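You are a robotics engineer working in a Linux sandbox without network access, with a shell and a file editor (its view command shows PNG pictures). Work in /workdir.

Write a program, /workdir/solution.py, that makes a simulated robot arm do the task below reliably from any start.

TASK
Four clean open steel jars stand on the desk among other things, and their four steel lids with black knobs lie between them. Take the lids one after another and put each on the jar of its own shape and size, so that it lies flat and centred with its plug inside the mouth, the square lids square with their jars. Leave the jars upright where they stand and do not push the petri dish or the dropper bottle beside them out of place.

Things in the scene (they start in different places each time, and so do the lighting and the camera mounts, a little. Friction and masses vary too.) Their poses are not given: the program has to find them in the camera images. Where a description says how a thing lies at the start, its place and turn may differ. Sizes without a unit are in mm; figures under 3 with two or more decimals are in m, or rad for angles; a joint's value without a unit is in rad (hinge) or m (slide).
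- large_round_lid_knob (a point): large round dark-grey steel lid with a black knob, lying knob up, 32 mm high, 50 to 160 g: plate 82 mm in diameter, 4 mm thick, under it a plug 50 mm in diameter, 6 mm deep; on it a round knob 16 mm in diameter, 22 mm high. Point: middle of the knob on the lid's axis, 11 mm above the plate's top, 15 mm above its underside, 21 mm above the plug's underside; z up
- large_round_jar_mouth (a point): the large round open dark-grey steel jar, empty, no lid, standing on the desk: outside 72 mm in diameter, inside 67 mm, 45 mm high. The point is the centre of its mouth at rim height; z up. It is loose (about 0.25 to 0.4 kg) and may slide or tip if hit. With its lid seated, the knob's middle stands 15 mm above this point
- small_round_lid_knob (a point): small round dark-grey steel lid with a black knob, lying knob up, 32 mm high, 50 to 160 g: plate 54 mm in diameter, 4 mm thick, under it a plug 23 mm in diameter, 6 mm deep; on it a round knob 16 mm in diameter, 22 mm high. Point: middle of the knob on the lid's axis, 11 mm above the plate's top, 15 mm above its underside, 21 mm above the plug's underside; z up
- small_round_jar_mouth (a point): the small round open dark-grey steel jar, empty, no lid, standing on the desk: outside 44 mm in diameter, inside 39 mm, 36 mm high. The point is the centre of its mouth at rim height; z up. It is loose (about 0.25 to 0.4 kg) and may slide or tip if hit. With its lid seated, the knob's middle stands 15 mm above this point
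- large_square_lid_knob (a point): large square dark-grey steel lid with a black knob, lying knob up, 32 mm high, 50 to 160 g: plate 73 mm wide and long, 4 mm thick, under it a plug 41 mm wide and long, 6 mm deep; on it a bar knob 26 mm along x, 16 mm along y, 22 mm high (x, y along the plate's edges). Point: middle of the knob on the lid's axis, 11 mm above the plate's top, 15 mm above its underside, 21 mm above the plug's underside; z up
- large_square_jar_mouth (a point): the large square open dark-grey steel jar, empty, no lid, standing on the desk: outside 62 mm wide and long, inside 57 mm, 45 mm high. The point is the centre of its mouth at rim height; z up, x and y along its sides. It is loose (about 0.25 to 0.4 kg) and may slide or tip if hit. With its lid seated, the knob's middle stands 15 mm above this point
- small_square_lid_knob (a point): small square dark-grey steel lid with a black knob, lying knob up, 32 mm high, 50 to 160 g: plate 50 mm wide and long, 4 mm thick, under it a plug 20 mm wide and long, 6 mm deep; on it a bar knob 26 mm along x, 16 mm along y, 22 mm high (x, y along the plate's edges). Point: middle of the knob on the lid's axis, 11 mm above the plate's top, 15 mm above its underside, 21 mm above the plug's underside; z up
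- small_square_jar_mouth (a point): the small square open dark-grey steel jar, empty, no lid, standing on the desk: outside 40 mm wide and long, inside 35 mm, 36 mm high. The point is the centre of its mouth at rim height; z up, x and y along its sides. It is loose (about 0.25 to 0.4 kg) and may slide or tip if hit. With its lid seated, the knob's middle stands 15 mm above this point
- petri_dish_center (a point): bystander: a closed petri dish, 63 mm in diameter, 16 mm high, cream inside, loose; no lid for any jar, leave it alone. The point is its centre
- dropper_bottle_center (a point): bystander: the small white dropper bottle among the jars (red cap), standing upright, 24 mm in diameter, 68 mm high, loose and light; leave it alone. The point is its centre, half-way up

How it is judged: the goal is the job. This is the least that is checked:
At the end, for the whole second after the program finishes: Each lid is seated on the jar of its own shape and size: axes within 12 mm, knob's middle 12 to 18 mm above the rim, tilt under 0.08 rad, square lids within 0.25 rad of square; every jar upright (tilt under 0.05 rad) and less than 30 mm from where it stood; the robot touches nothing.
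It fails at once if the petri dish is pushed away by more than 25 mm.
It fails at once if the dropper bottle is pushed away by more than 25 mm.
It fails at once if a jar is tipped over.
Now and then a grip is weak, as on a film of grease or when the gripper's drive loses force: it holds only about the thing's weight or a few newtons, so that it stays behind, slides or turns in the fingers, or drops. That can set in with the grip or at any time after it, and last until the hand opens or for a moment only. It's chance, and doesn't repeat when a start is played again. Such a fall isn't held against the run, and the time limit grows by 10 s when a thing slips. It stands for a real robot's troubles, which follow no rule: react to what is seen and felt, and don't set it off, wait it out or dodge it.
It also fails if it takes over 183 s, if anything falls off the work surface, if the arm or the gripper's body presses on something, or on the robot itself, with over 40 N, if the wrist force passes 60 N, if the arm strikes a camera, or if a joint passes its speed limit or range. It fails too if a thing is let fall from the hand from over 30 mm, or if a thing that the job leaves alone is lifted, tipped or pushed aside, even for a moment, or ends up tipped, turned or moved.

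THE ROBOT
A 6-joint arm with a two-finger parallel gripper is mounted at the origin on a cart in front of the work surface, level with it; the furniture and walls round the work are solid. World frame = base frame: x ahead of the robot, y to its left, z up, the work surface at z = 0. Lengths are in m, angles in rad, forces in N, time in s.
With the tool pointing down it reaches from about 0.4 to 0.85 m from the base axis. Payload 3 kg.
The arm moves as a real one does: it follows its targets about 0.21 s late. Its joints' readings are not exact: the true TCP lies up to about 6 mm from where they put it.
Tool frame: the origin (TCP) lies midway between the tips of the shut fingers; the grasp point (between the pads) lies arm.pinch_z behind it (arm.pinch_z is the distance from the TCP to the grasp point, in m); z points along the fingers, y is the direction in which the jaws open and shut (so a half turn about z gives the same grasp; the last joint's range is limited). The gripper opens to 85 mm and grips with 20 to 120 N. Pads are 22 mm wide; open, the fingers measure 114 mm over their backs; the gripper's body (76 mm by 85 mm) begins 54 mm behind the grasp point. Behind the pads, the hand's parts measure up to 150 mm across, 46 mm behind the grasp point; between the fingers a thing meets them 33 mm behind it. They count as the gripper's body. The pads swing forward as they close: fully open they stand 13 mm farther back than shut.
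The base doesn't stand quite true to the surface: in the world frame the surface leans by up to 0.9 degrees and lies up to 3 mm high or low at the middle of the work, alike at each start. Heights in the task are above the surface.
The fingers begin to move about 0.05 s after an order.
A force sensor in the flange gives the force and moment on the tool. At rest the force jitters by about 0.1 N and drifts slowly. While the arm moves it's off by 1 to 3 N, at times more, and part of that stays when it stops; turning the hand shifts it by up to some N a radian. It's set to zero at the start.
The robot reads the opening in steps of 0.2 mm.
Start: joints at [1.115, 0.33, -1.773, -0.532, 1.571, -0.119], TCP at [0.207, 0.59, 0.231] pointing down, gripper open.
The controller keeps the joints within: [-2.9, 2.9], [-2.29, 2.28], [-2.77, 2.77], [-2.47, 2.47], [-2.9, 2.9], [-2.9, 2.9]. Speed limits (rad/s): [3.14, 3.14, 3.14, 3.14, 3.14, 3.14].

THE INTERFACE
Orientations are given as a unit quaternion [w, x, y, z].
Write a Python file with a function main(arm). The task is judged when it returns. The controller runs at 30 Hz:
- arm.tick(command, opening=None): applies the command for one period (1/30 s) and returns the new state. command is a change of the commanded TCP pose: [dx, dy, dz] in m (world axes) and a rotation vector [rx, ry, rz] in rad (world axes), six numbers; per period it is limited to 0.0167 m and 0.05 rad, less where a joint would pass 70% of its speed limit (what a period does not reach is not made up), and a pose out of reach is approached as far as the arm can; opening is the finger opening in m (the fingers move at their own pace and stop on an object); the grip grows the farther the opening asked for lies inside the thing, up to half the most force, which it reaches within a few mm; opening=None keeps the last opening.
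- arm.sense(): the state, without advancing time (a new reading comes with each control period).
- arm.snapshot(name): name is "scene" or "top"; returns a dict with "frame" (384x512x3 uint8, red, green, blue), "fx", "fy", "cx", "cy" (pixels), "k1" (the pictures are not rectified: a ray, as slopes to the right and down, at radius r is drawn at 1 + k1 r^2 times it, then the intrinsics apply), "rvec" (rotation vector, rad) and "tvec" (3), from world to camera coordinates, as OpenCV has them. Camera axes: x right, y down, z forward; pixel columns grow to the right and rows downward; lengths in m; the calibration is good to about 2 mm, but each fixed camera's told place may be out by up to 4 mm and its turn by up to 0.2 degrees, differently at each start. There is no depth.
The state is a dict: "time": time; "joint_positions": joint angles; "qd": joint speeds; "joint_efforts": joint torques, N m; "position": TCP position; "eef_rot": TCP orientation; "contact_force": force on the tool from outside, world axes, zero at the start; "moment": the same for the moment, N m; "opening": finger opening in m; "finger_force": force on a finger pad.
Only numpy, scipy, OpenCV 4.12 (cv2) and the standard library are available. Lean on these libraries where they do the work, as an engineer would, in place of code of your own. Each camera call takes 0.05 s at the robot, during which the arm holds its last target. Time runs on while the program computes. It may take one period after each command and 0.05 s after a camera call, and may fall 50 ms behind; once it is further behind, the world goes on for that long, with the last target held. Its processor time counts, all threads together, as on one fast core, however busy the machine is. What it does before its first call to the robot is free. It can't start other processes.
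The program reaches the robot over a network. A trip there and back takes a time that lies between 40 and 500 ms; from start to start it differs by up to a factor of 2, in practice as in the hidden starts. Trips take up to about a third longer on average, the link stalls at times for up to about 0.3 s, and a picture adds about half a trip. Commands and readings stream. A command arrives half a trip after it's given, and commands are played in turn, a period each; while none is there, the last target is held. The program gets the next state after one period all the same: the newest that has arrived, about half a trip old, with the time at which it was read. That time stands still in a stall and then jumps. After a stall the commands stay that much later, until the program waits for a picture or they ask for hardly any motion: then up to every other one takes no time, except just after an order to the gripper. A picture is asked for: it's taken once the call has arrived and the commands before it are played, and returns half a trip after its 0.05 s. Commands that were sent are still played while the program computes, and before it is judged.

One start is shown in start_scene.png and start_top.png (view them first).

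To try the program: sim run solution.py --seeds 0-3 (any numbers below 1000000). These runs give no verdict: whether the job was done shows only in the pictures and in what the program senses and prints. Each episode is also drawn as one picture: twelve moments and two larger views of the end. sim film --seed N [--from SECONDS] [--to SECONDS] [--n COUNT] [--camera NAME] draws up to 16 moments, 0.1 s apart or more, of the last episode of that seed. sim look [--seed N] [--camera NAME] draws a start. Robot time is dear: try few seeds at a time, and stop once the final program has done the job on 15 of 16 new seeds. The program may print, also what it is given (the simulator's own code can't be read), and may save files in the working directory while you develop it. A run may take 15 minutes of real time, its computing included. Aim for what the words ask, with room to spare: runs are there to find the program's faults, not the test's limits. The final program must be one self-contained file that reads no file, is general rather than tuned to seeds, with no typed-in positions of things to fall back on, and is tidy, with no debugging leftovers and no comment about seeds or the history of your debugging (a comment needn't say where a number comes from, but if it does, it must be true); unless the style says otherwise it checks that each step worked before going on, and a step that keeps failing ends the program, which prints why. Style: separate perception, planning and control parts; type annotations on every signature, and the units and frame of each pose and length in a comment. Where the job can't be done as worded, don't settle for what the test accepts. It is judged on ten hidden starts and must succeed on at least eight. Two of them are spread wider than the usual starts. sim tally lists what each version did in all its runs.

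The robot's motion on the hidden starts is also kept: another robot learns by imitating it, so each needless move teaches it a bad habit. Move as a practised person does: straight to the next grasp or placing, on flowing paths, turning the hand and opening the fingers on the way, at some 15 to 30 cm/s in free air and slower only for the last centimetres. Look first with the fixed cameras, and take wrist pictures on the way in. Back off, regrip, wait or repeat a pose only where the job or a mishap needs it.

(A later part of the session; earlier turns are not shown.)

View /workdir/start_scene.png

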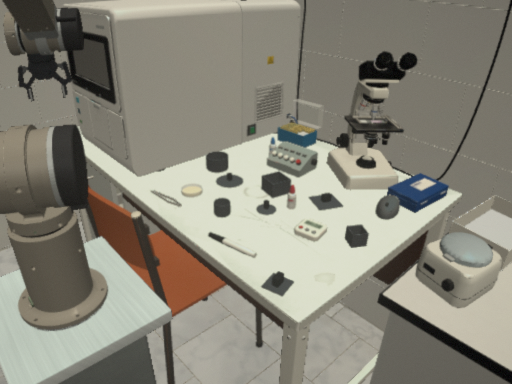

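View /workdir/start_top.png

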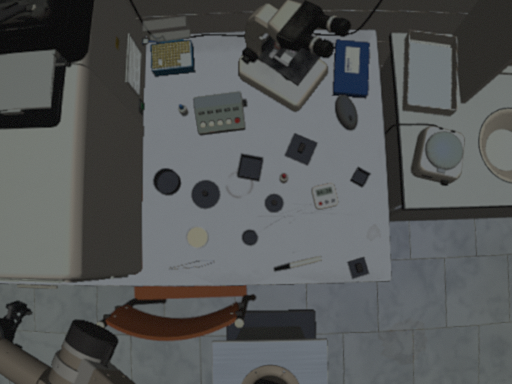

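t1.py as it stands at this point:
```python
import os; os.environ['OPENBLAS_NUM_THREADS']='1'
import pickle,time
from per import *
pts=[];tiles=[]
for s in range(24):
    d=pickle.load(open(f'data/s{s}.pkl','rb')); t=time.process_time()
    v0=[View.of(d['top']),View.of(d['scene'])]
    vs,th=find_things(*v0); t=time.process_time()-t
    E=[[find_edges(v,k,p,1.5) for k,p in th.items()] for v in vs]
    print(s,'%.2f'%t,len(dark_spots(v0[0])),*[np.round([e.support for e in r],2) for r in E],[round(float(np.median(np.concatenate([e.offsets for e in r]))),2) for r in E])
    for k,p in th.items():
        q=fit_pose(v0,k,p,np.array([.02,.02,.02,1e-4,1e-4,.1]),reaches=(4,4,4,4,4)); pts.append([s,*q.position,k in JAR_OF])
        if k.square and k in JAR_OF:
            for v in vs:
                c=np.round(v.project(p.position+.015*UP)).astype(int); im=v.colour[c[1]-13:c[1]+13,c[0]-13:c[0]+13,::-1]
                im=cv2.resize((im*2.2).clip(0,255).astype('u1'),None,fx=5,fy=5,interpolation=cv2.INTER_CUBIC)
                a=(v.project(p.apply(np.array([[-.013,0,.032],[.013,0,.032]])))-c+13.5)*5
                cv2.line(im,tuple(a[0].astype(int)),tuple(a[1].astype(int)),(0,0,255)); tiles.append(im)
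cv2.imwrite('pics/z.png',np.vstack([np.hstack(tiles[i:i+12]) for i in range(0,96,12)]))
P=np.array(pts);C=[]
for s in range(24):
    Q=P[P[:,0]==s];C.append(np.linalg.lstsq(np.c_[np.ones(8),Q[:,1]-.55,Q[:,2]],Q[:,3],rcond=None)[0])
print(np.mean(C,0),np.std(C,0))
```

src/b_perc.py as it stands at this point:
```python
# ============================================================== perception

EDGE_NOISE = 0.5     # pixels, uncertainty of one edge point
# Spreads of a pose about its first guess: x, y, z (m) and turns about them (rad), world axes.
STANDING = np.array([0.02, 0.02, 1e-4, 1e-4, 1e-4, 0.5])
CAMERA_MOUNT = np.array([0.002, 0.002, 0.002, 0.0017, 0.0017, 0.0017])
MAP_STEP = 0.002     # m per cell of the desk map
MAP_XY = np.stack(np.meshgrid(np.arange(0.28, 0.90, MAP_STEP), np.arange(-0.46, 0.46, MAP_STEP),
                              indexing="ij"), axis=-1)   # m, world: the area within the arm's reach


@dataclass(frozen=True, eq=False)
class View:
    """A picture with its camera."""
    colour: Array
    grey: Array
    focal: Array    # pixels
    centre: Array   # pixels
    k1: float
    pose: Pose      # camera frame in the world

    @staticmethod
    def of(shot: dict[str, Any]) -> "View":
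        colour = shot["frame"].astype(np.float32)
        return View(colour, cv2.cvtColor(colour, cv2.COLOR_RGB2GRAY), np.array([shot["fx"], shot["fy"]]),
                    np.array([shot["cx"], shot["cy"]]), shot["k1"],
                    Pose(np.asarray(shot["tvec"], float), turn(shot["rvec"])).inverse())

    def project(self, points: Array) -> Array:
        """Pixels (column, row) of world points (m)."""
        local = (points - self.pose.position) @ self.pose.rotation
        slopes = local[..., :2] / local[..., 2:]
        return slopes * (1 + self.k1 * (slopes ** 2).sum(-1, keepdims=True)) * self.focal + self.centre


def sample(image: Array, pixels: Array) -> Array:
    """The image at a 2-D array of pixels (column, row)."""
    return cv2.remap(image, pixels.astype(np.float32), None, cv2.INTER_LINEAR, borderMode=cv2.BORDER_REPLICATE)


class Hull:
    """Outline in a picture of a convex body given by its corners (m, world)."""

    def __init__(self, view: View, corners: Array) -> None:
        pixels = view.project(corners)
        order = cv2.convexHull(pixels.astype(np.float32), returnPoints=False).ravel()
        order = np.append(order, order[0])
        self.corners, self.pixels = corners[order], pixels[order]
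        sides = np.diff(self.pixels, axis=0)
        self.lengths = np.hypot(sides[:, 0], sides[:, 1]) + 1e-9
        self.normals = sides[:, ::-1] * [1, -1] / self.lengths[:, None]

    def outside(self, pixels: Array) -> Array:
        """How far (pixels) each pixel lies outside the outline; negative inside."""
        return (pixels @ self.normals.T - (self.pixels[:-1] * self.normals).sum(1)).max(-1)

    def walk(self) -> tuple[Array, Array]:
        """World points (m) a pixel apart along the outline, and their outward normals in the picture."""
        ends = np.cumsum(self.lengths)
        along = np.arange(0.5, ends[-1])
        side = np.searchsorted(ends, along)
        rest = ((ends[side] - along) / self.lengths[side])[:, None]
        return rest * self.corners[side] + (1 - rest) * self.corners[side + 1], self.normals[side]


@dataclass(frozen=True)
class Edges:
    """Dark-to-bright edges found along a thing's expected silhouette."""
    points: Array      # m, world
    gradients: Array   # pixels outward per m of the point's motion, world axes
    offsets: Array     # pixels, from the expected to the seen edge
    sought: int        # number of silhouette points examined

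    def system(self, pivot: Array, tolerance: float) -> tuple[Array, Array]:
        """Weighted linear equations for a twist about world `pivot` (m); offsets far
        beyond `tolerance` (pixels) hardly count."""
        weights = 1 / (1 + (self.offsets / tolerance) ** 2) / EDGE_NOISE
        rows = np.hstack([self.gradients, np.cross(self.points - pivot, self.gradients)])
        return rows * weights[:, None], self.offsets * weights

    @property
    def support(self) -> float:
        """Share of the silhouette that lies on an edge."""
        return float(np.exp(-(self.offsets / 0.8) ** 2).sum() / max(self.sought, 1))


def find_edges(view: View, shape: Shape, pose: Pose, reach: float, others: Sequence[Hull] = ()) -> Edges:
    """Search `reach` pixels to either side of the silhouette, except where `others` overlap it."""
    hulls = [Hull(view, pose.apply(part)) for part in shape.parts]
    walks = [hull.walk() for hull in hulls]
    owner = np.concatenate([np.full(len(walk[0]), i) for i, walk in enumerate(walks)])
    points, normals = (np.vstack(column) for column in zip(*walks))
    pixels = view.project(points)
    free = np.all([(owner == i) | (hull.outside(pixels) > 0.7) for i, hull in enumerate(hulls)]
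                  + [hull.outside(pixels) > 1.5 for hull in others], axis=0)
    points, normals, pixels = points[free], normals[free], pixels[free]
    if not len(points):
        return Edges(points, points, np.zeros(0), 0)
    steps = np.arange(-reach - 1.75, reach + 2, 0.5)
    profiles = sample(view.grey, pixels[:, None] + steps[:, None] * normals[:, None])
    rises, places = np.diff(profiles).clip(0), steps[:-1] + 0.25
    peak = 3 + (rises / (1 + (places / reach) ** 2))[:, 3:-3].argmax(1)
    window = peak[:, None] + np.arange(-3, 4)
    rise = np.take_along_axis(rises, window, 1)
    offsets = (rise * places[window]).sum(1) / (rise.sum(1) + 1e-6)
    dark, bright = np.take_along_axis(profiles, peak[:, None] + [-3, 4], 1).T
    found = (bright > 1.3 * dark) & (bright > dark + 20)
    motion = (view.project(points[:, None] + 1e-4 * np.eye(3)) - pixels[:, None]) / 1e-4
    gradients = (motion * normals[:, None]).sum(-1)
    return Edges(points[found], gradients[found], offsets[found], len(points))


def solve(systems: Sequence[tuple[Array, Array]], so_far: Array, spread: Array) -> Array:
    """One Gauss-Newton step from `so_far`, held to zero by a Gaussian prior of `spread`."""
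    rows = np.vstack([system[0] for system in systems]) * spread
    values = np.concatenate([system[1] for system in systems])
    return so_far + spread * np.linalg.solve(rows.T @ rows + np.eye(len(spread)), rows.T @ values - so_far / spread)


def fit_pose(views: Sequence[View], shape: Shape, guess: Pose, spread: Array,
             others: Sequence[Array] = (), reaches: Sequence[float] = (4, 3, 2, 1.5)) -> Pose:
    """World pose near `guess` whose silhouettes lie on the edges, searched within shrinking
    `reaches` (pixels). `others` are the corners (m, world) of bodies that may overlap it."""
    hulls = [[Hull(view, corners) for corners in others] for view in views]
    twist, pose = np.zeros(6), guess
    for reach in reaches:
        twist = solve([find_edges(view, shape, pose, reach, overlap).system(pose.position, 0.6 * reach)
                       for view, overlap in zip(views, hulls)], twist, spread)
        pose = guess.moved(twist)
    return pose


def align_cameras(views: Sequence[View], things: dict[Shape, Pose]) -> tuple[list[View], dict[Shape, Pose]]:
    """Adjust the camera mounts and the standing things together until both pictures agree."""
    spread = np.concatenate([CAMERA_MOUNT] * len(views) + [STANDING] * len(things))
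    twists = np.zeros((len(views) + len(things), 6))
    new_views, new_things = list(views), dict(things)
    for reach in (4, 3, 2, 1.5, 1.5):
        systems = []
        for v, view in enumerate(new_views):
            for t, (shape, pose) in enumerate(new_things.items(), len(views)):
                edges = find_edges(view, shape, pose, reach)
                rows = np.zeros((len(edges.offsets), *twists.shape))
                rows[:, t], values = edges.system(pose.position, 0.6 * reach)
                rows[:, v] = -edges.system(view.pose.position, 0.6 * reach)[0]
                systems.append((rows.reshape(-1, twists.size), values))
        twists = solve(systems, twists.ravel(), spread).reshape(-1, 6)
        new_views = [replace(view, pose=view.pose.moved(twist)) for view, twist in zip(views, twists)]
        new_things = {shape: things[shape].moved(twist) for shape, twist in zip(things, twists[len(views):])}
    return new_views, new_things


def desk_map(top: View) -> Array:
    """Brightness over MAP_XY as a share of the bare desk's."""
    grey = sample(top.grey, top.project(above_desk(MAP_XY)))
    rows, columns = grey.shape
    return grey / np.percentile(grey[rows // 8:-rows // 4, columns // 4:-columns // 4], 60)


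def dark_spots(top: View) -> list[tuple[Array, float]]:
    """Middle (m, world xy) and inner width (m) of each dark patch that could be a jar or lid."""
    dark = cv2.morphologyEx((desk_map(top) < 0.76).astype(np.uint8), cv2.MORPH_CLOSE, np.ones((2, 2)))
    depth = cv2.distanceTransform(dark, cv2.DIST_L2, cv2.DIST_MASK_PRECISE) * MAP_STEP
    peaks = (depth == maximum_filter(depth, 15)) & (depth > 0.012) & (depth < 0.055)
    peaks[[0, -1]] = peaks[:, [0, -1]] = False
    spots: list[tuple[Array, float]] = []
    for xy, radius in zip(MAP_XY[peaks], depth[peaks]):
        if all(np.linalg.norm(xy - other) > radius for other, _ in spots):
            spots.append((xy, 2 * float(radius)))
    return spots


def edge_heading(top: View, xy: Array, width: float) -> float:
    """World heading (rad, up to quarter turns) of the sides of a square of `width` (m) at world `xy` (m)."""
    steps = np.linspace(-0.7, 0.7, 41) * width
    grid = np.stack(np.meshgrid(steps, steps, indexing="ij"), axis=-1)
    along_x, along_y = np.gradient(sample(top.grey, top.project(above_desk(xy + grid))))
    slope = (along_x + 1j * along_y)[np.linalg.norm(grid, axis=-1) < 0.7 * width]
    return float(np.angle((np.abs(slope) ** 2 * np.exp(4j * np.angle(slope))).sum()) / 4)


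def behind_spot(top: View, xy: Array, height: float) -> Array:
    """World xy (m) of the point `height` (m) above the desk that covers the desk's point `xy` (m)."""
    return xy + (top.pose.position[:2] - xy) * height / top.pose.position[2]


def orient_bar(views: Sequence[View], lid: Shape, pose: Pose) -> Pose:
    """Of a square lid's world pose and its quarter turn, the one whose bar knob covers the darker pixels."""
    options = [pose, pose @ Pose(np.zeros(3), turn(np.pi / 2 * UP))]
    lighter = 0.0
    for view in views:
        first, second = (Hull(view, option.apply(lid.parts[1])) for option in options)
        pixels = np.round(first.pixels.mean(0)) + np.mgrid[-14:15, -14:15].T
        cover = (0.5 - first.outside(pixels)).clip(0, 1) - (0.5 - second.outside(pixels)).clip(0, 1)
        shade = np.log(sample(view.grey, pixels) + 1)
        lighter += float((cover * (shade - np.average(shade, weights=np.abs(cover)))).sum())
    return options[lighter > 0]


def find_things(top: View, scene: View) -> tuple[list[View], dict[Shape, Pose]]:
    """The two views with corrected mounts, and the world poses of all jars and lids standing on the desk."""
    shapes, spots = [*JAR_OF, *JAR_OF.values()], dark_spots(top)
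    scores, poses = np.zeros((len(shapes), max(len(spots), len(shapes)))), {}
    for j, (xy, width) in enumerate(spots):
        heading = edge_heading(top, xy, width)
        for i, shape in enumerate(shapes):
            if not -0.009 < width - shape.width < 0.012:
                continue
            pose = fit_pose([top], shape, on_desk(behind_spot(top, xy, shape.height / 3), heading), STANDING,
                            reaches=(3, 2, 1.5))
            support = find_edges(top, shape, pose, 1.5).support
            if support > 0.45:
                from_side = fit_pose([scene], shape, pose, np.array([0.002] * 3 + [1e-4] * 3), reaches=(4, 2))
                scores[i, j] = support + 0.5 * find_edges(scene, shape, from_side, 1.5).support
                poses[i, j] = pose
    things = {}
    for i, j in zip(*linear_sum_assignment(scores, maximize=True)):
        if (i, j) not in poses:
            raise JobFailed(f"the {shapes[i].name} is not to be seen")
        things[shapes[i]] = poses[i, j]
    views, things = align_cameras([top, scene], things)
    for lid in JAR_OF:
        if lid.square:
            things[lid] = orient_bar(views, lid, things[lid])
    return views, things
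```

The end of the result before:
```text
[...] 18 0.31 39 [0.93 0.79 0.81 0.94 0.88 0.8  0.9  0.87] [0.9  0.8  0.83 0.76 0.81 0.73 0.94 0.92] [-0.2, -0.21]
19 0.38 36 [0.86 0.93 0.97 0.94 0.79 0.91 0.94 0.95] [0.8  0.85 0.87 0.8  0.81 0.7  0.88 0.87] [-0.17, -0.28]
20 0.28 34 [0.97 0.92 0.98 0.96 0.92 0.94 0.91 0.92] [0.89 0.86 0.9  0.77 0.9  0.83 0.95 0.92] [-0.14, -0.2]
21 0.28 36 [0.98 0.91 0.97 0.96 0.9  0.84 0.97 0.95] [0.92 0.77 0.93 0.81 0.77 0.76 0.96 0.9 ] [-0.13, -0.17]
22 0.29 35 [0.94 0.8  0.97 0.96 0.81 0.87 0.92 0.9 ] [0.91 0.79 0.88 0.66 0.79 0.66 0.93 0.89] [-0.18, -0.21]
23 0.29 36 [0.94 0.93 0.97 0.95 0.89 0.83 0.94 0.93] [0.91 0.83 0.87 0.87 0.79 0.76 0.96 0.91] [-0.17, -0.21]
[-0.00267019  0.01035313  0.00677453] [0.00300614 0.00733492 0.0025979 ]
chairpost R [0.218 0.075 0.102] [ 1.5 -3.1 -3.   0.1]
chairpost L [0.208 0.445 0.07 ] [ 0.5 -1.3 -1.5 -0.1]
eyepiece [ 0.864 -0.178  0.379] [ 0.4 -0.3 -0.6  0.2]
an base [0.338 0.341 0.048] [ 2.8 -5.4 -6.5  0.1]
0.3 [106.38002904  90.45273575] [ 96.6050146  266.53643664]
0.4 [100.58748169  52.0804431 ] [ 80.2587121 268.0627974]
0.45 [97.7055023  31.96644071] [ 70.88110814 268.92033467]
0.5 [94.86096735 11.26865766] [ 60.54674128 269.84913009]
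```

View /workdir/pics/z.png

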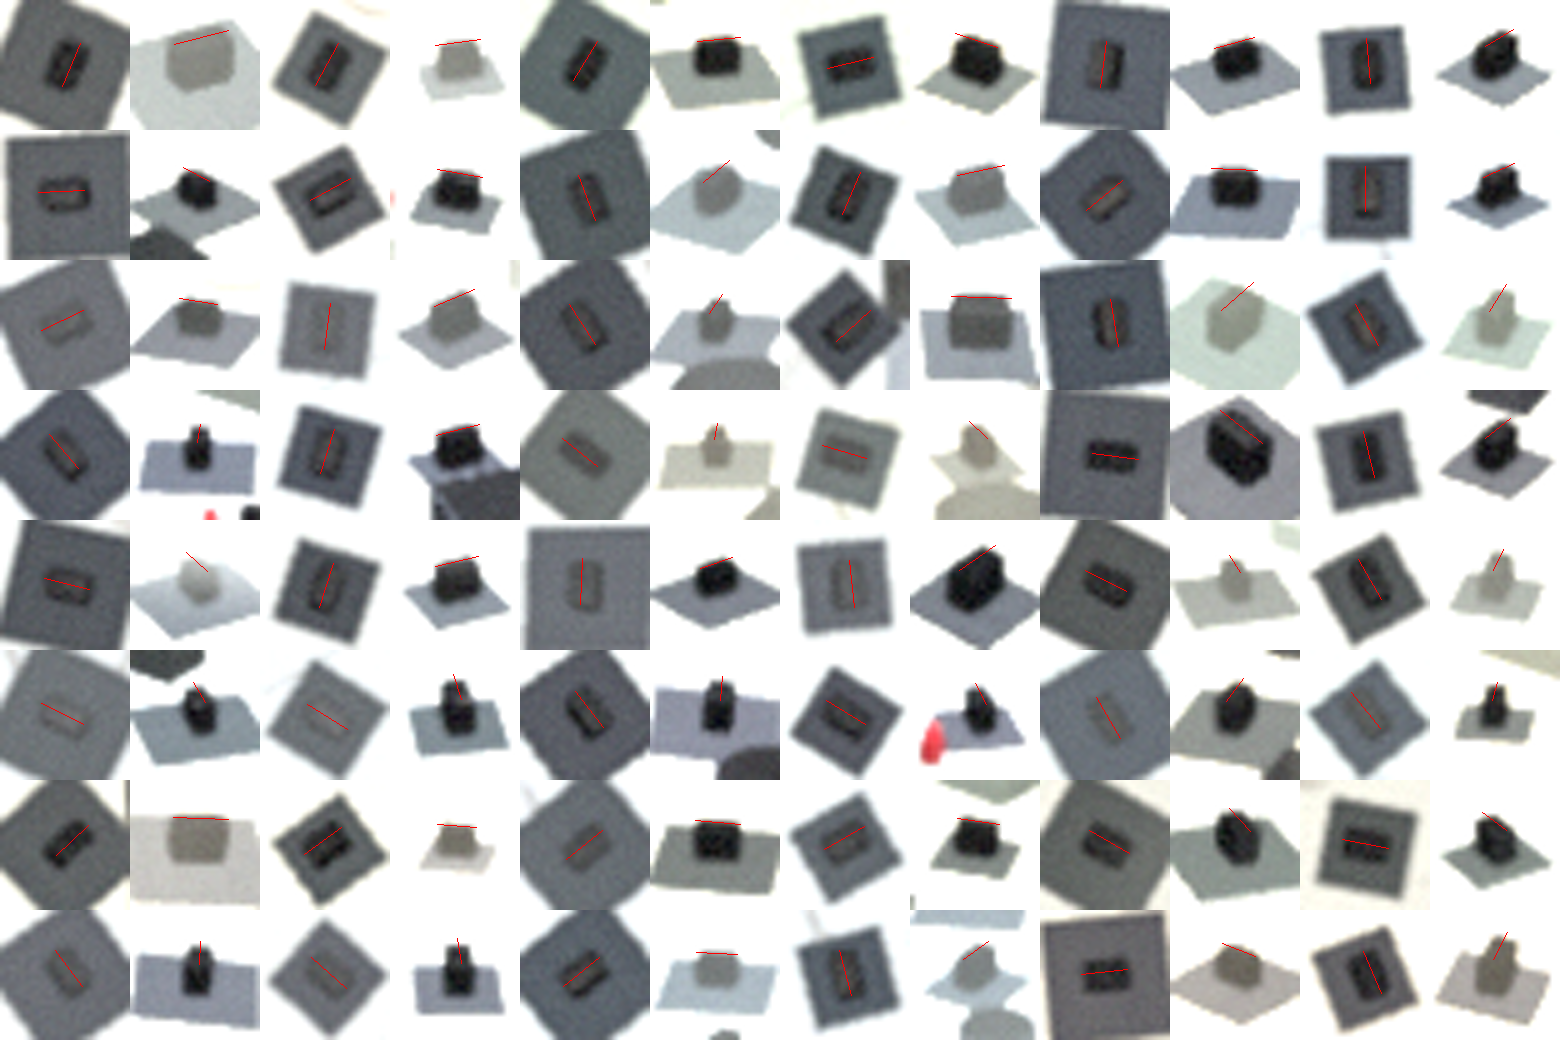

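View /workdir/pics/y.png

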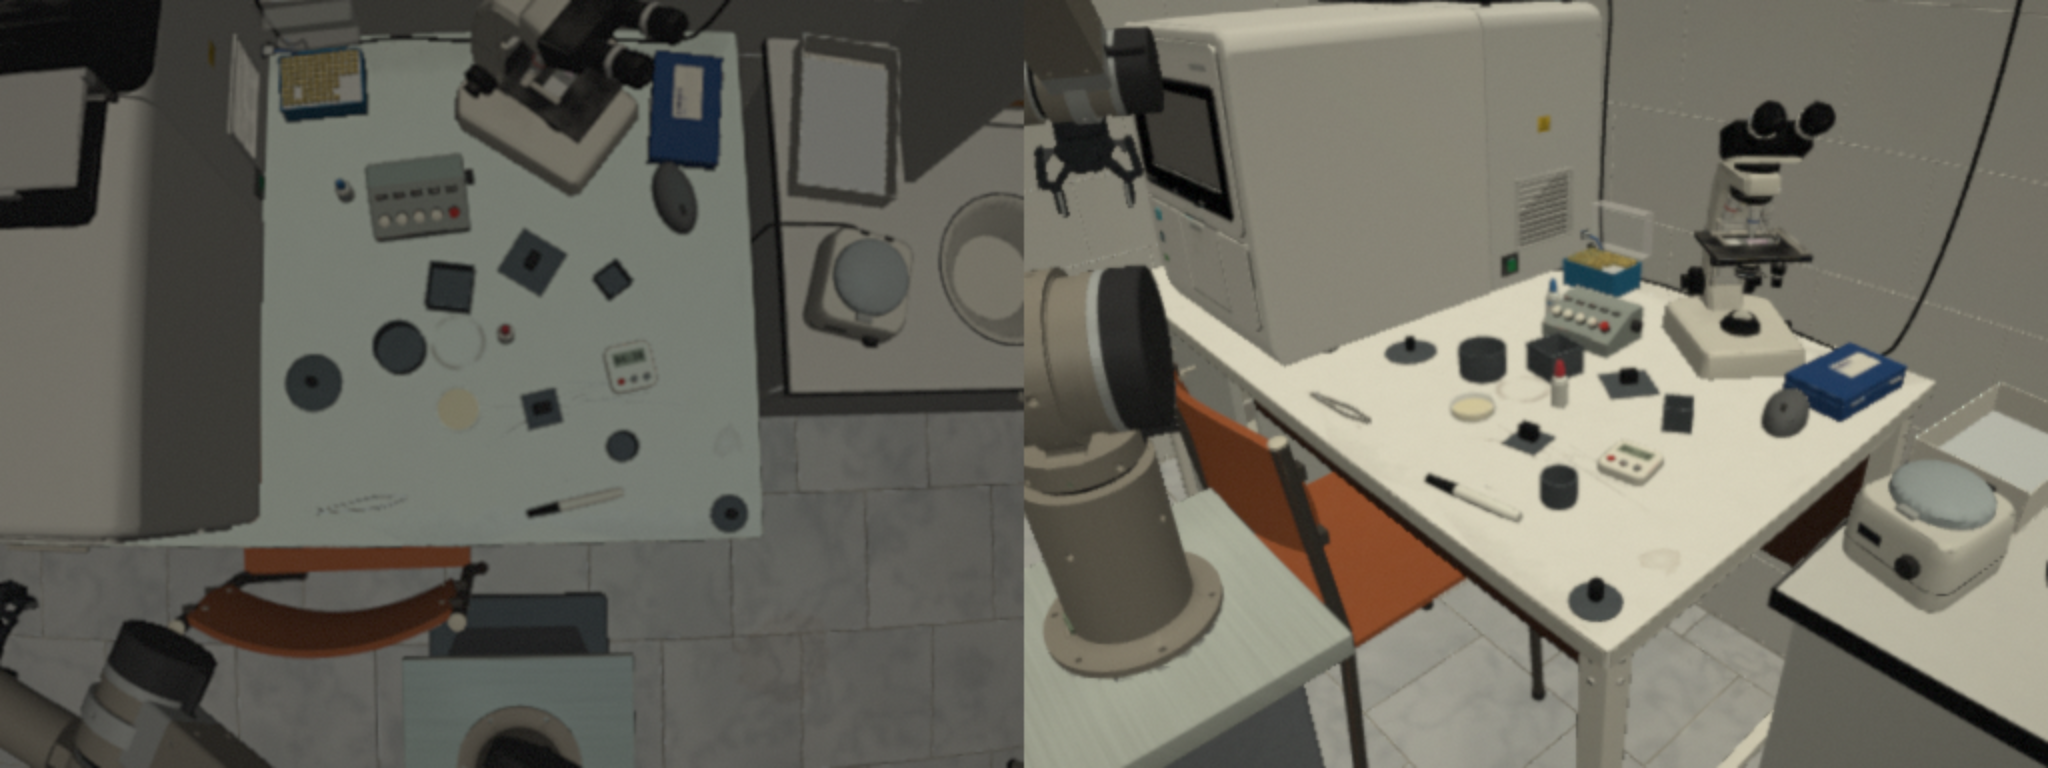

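```bash
cd /workdir; cat > probe.py <<'E'
import numpy as np, pickle
def main(arm):
    log=[];pics=[];s=arm.sense();cur=s['position'].copy()
    def go(p,rot=(0,0,0),T=2,op=None):
        nonlocal cur
        n=int(T*30);u=np.linspace(0,1,n+1);u=np.diff(3*u*u-2*u**3);d=np.array(p)-cur
        for w in u:
            cur=cur+d*w; log.append((cur,arm.tick(np.r_[d*w,np.array(rot)*w],op)))
    def snap():
        go(cur,T=.6);pics.append((log[-1][1],arm.snapshot('top'),arm.snapshot('scene')))
        s=arm.sense();print(cur.round(4),s['position'].round(4),s['joint_positions'].round(2),s['contact_force'].round(1));return s
    go([.1,.29,.25]);s=snap()
    if np.linalg.norm(s['position']-cur)<.01:
        go([.22,.22,.25],(0,0,-.5),1);snap()
        go([.33,.1,.22],(0,0,-.5),1)
        go([.5,0,.12],(0,0,-.234),1.5,.05);snap()
        go([.55,.22,.12],(0,0,0),1.5,.016);snap()
        go([.5,-.25,.12],(.3,0,0),2.5);snap()
    pickle.dump((log,pics),open('data/probe.pkl','wb'))
E
sim run probe.py --seeds 1
cat > v2.py <<'E'
import pickle,cv2,numpy as np
log,pics=pickle.load(open('data/probe.pkl','rb'))
cv2.imwrite('pics/z.png',np.hstack([np.vstack([p[1]['frame'],p[2]['frame']]) for p in pics[-4:]])[...,::-1])
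E
python3 v2.py
```

View /workdir/pics/z.png

```text
seed 1: ran (18.77 s)
  peaks (forces smoothed over 0.04 s; joint_speed as a share of its limit): {'wrist_N': 1.13, 'joint_speed': 0.26}
  printed:
    [0.1  0.29 0.25] [0.1    0.2903 0.2506] [ 0.99 -0.73 -2.52 -0.22  1.57 -0.24] [-0.3  0.7 -0. ]
    [0.22 0.22 0.25] [0.22   0.2202 0.2505] [ 0.55 -0.71 -2.51 -0.23  1.57 -0.19] [-3.5 -1.1  0.2]
    [0.5  0.   0.12] [5.000e-01 3.000e-04 1.206e-01] [-0.15  0.3  -2.33 -1.05  1.57 -0.15] [-8.1  0.5  0.5]
    [0.55 0.22 0.12] [0.55   0.2202 0.1206] [ 0.26  0.47 -2.02 -0.92  1.57  0.26] [-8.1 -0.1  0.8]
    [ 0.5  -0.25  0.12] [ 0.5    -0.2498  0.1206] [-0.69  0.4  -1.97 -0.61  1.8  -0.71] [-8.2 -0.9 -1.7]
seed 1 drawn, picture: /workdir/pics/film_25_1.png
1 run
```

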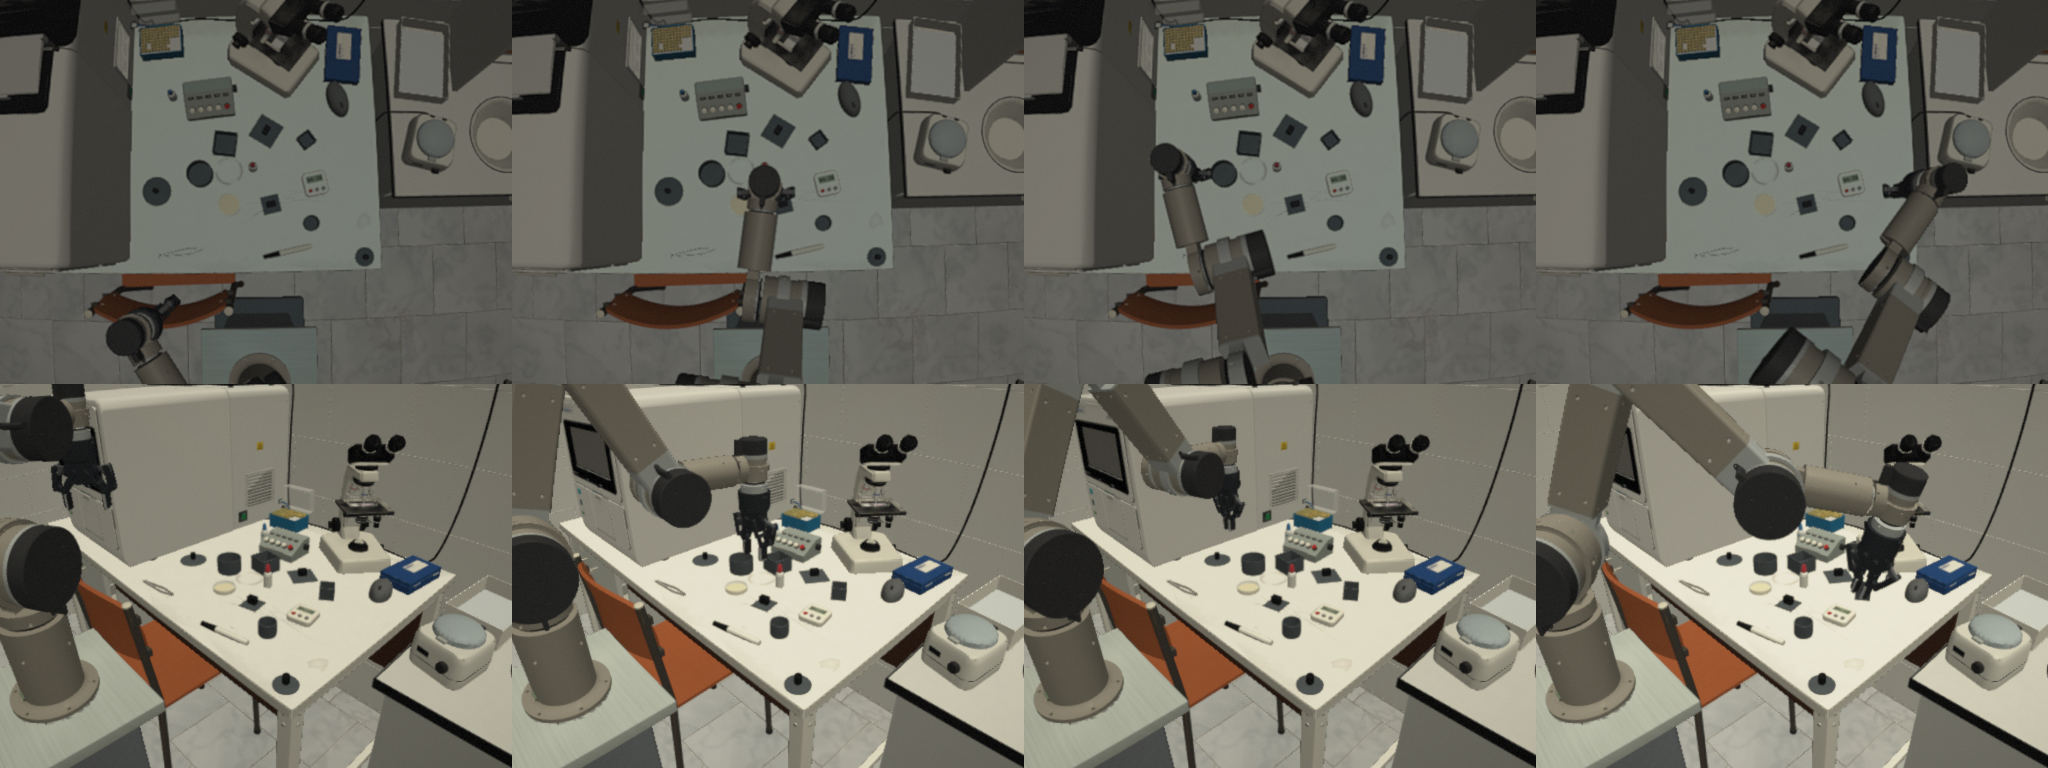

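```bash
cd /workdir; cat > k.py <<'E'
import pickle,numpy as np
from scipy.optimize import least_squares
from scipy.spatial.transform import Rotation as R
log,pics=pickle.load(open('data/probe.pkl','rb'))
Q=np.array([s['joint_positions'] for c,s in log]);P=np.array([s['position'] for c,s in log]);Z=np.array([R.from_quat(s['eef_rot'],scalar_first=True).as_matrix()[:,2] for c,s in log])
def fk(p,Q,Z):
    a=Q[:,1];b=a-Q[:,2];c=b+Q[:,3]
    r=p[0]*np.sin(a)+p[1]*np.sin(b)+p[2]*np.sin(c);z=p[3]+p[0]*np.cos(a)+p[1]*np.cos(b)+p[2]*np.cos(c)
    return np.c_[r*np.cos(Q[:,0])-p[4]*np.sin(Q[:,0]),r*np.sin(Q[:,0])+p[4]*np.cos(Q[:,0]),z]+p[5]*Z
r=least_squares(lambda p:(fk(p,Q,Z)-P).ravel(),[.5,.5,.2,.2,.07,.25]);print(r.x.round(4),abs(r.fun).max())
for i in list(range(0,80,5))+list(range(154,180,2)): c,s=log[i];print(i,round(s['time'],3),c.round(4),s['position'].round(4),s['opening'],s['contact_force'].round(1))
E
python3 k.py
sed -i 's/DESK_PLANE = .*/DESK_PLANE = (-0.0084, 0.0104, 0.0068)/' src/a_head.py
for g in 1 1.6 2.2; do sed "s/np.diff(profiles)/np.diff(profiles ** $g)/" src/b_perc.py | cat src/a_head.py - > per.py; python3 t1.py | tail -4; done
```

```text
[0.3619 0.3148 0.232  0.2755 0.0742 0.2269] 3.3306690738754696e-16
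0 0.0 [0.2064 0.5894 0.2307] [0.2065 0.5896 0.2307] 0.08547 [0. 0. 0.]
5 0.058 [0.2035 0.5812 0.2313] [0.2065 0.5896 0.2307] 0.08547 [ 0.2 -0.   0.1]
10 0.217 [0.1971 0.5631 0.2324] [0.2065 0.5896 0.2307] 0.08547 [-0.   0.   0.2]
15 0.375 [0.1878 0.5371 0.2341] [0.2063 0.5892 0.2314] 0.08547 [-0.2  0.5 -0.5]
20 0.55 [0.1765 0.5052 0.2362] [0.2022 0.5807 0.2315] 0.08547 [0.7 1.5 0.6]
25 0.725 [0.1639 0.4696 0.2384] [0.1951 0.5638 0.2329] 0.08547 [ 0.   0.7 -2. ]
30 0.892 [0.1506 0.4323 0.2408] [0.1864 0.5391 0.2348] 0.08547 [0.3 0.5 0.1]
35 1.058 [0.1375 0.3955 0.2432] [0.1757 0.5083 0.2372] 0.08547 [-1.  -0.1  0.6]
40 1.225 [0.1253 0.3611 0.2454] [0.1638 0.4741 0.2405] 0.08547 [-0.8  0.7  0.1]
45 1.358 [0.1147 0.3313 0.2473] [0.1542 0.4461 0.2443] 0.08547 [0.7 0.8 0.8]
50 1.55 [0.1065 0.3082 0.2488] [0.1394 0.4038 0.2472] 0.08547 [0.1 1.4 0.1]
55 1.725 [0.1014 0.2938 0.2498] [0.1267 0.3677 0.2496] 0.08547 [-0.8  0.2 -0.1]
60 1.892 [0.1  0.29 0.25] [0.1162 0.3379 0.2513] 0.08547 [-0.2  0.   1.1]
65 2.058 [0.1  0.29 0.25] [0.108  0.3145 0.2524] 0.08547 [-0.8  0.1 -0.4]
70 2.225 [0.1  0.29 0.25] [0.1027 0.2998 0.2529] 0.08547 [1.7 1.  0.1]
75 2.392 [0.1  0.29 0.25] [0.1006 0.2931 0.252 ] 0.08547 [0.6 0.9 0.2]
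154 7.008 [0.3296 0.1004 0.2201] [0.271  0.1699 0.2421] 0.08547 [-6.1 -1.  -0.6]
156 7.092 [0.3302 0.0999 0.2199] [0.2841 0.1558 0.2386] 0.08547 [-5.2 -0.1  0. ]
158 7.142 [0.3322 0.0987 0.2187] [0.2918 0.1475 0.2365] 0.08547 [-5.2  0.6  0.3]
160 7.208 [0.3358 0.0966 0.2166] [0.3012 0.137  0.2338] 0.08547 [-6.4 -1.  -0.9]
162 7.283 [0.3411 0.0935 0.2135] [0.3105 0.1265 0.2312] 0.08547 [-5.7 -2.8 -0.8]
164 7.358 [0.3477 0.0896 0.2096] [0.3185 0.1174 0.2288] 0.08547 [-7.7 -1.3  0.9]
166 7.425 [0.3555 0.085  0.205 ] [0.3239 0.111  0.227 ] 0.08547 [-6.1 -1.2 -0.1]
168 7.492 [0.3644 0.0798 0.1998] [0.3276 0.1064 0.2256] 0.077616 [-5.9 -0.9  1.1]
170 7.525 [0.3741 0.0741 0.1941] [0.3288 0.1048 0.2246] 0.07315 [-7.  -1.3  0.1]
172 7.617 [0.3845 0.068  0.188 ] [0.3318 0.1011 0.2217] 0.060214000000000004 [-7.2 -0.5 -0.7]
174 7.675 [0.3953 0.0616 0.1816] [0.3345 0.099  0.2198] 0.051590000000000004 [-6.3 -1.4  0.2]
176 7.75 [0.4065 0.055  0.175 ] [0.3392 0.0958 0.2167] 0.050050000000000004 [-7.1 -1.8  1.5]
178 7.808 [0.4178 0.0483 0.1683] [0.3441 0.0929 0.2139] 0.050050000000000004 [-7.4  0.2  1.4]
21 0.46 35 [0.98 0.93 0.96 0.98 0.93 0.86 0.98 0.96] [0.91 0.82 0.9  0.83 0.84 0.81 0.97 0.91] [-0.11, -0.16]
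22 0.42 33 [0.95 0.89 0.97 0.97 0.85 0.9  0.96 0.93] [0.91 0.89 0.88 0.65 0.83 0.69 0.96 0.91] [-0.16, -0.18]
23 0.45 38 [0.94 0.93 0.97 0.95 0.92 0.85 0.96 0.95] [0.92 0.83 0.89 0.89 0.88 0.78 0.99 0.94] [-0.15, -0.18]
[-0.00261911  0.01067788  0.0068807 ] [0.0030091  0.00770253 0.0026195 ]
21 0.32 35 [0.99 0.97 0.98 0.98 0.96 0.95 0.99 0.98] [0.96 0.92 0.93 0.89 0.92 0.83 0.99 0.98] [-0.05, -0.06]
22 0.28 33 [0.97 0.95 0.98 0.99 0.94 0.97 0.98 0.98] [0.94 0.93 0.91 0.71 0.86 0.76 0.99 0.93] [-0.07, -0.1]
23 0.60 38 [0.97 0.97 0.99 0.98 0.96 0.95 0.99 0.98] [0.95 0.91 0.92 0.93 0.91 0.86 0.99 0.98] [-0.07, -0.1]
[-0.00250437  0.01042139  0.00696227] [0.00301451 0.00679477 0.00259689]
21 0.43 35 [0.99 0.99 0.99 0.97 0.97 0.98 0.99 0.97] [0.97 0.96 0.94 0.93 0.95 0.82 0.97 0.98] [0.01, 0.03]
22 0.42 33 [0.98 0.97 0.98 0.98 0.98 0.99 0.98 0.98] [0.96 0.95 0.94 0.73 0.88 0.78 0.99 0.92] [0.01, -0.04]
23 0.46 38 [0.98 0.99 0.99 0.98 0.97 0.98 0.98 0.97] [0.97 0.95 0.94 0.95 0.91 0.92 0.98 0.96] [0.01, -0.03]
[-0.00244174  0.01032743  0.00696848] [0.00301867 0.00579972 0.00260837]
```

```bash
cd /workdir; sed -i 's/DESK_PLANE = .*/DESK_PLANE = (-0.0081, 0.0103, 0.0070)/' src/a_head.py
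sed -i 's/np.diff(profiles)/np.diff(profiles ** GAMMA)/; s/^EDGE_NOISE.*/&\nGAMMA = 2.2          # pixel values to this power are proportional to light/' src/b_perc.py
cat > k2.py <<'E'
import pickle,numpy as np
from scipy.optimize import least_squares
from scipy.signal import lsim
log,pics=pickle.load(open('data/probe.pkl','rb'))
for a,b,ax in((0,78,1),(78,126,0),(219,282,1),(282,375,1)):
    C=np.array([c[ax] for c,s in log[a:b]]);T=np.array([s['time'] for c,s in log[a:b]]);P=np.array([s['position'][ax] for c,s in log[a:b]]);t=np.arange(b-a)/30
    def f(p):
        y=lsim(([1],[abs(p[2]),p[1],1]),C-C[0],t)[1];return np.interp(T-T[0]-p[0],t,y)+C[0]+p[3]-P
    r=least_squares(f,[.2,.2,.005,0]);print(r.x.round(4),abs(r.fun).max())
E
python3 k2.py
```

```text
[0.2696 0.1485 0.     0.0003] 0.0007183951724116788
[ 0.3589  0.1654 -0.0005 -0.0005] 0.0007906566696739281
[ 0.4333  0.1012  0.0007 -0.0005] 0.0014537867171260759
[ 0.3917  0.1461 -0.0015  0.0008] 0.002472655528216794
```

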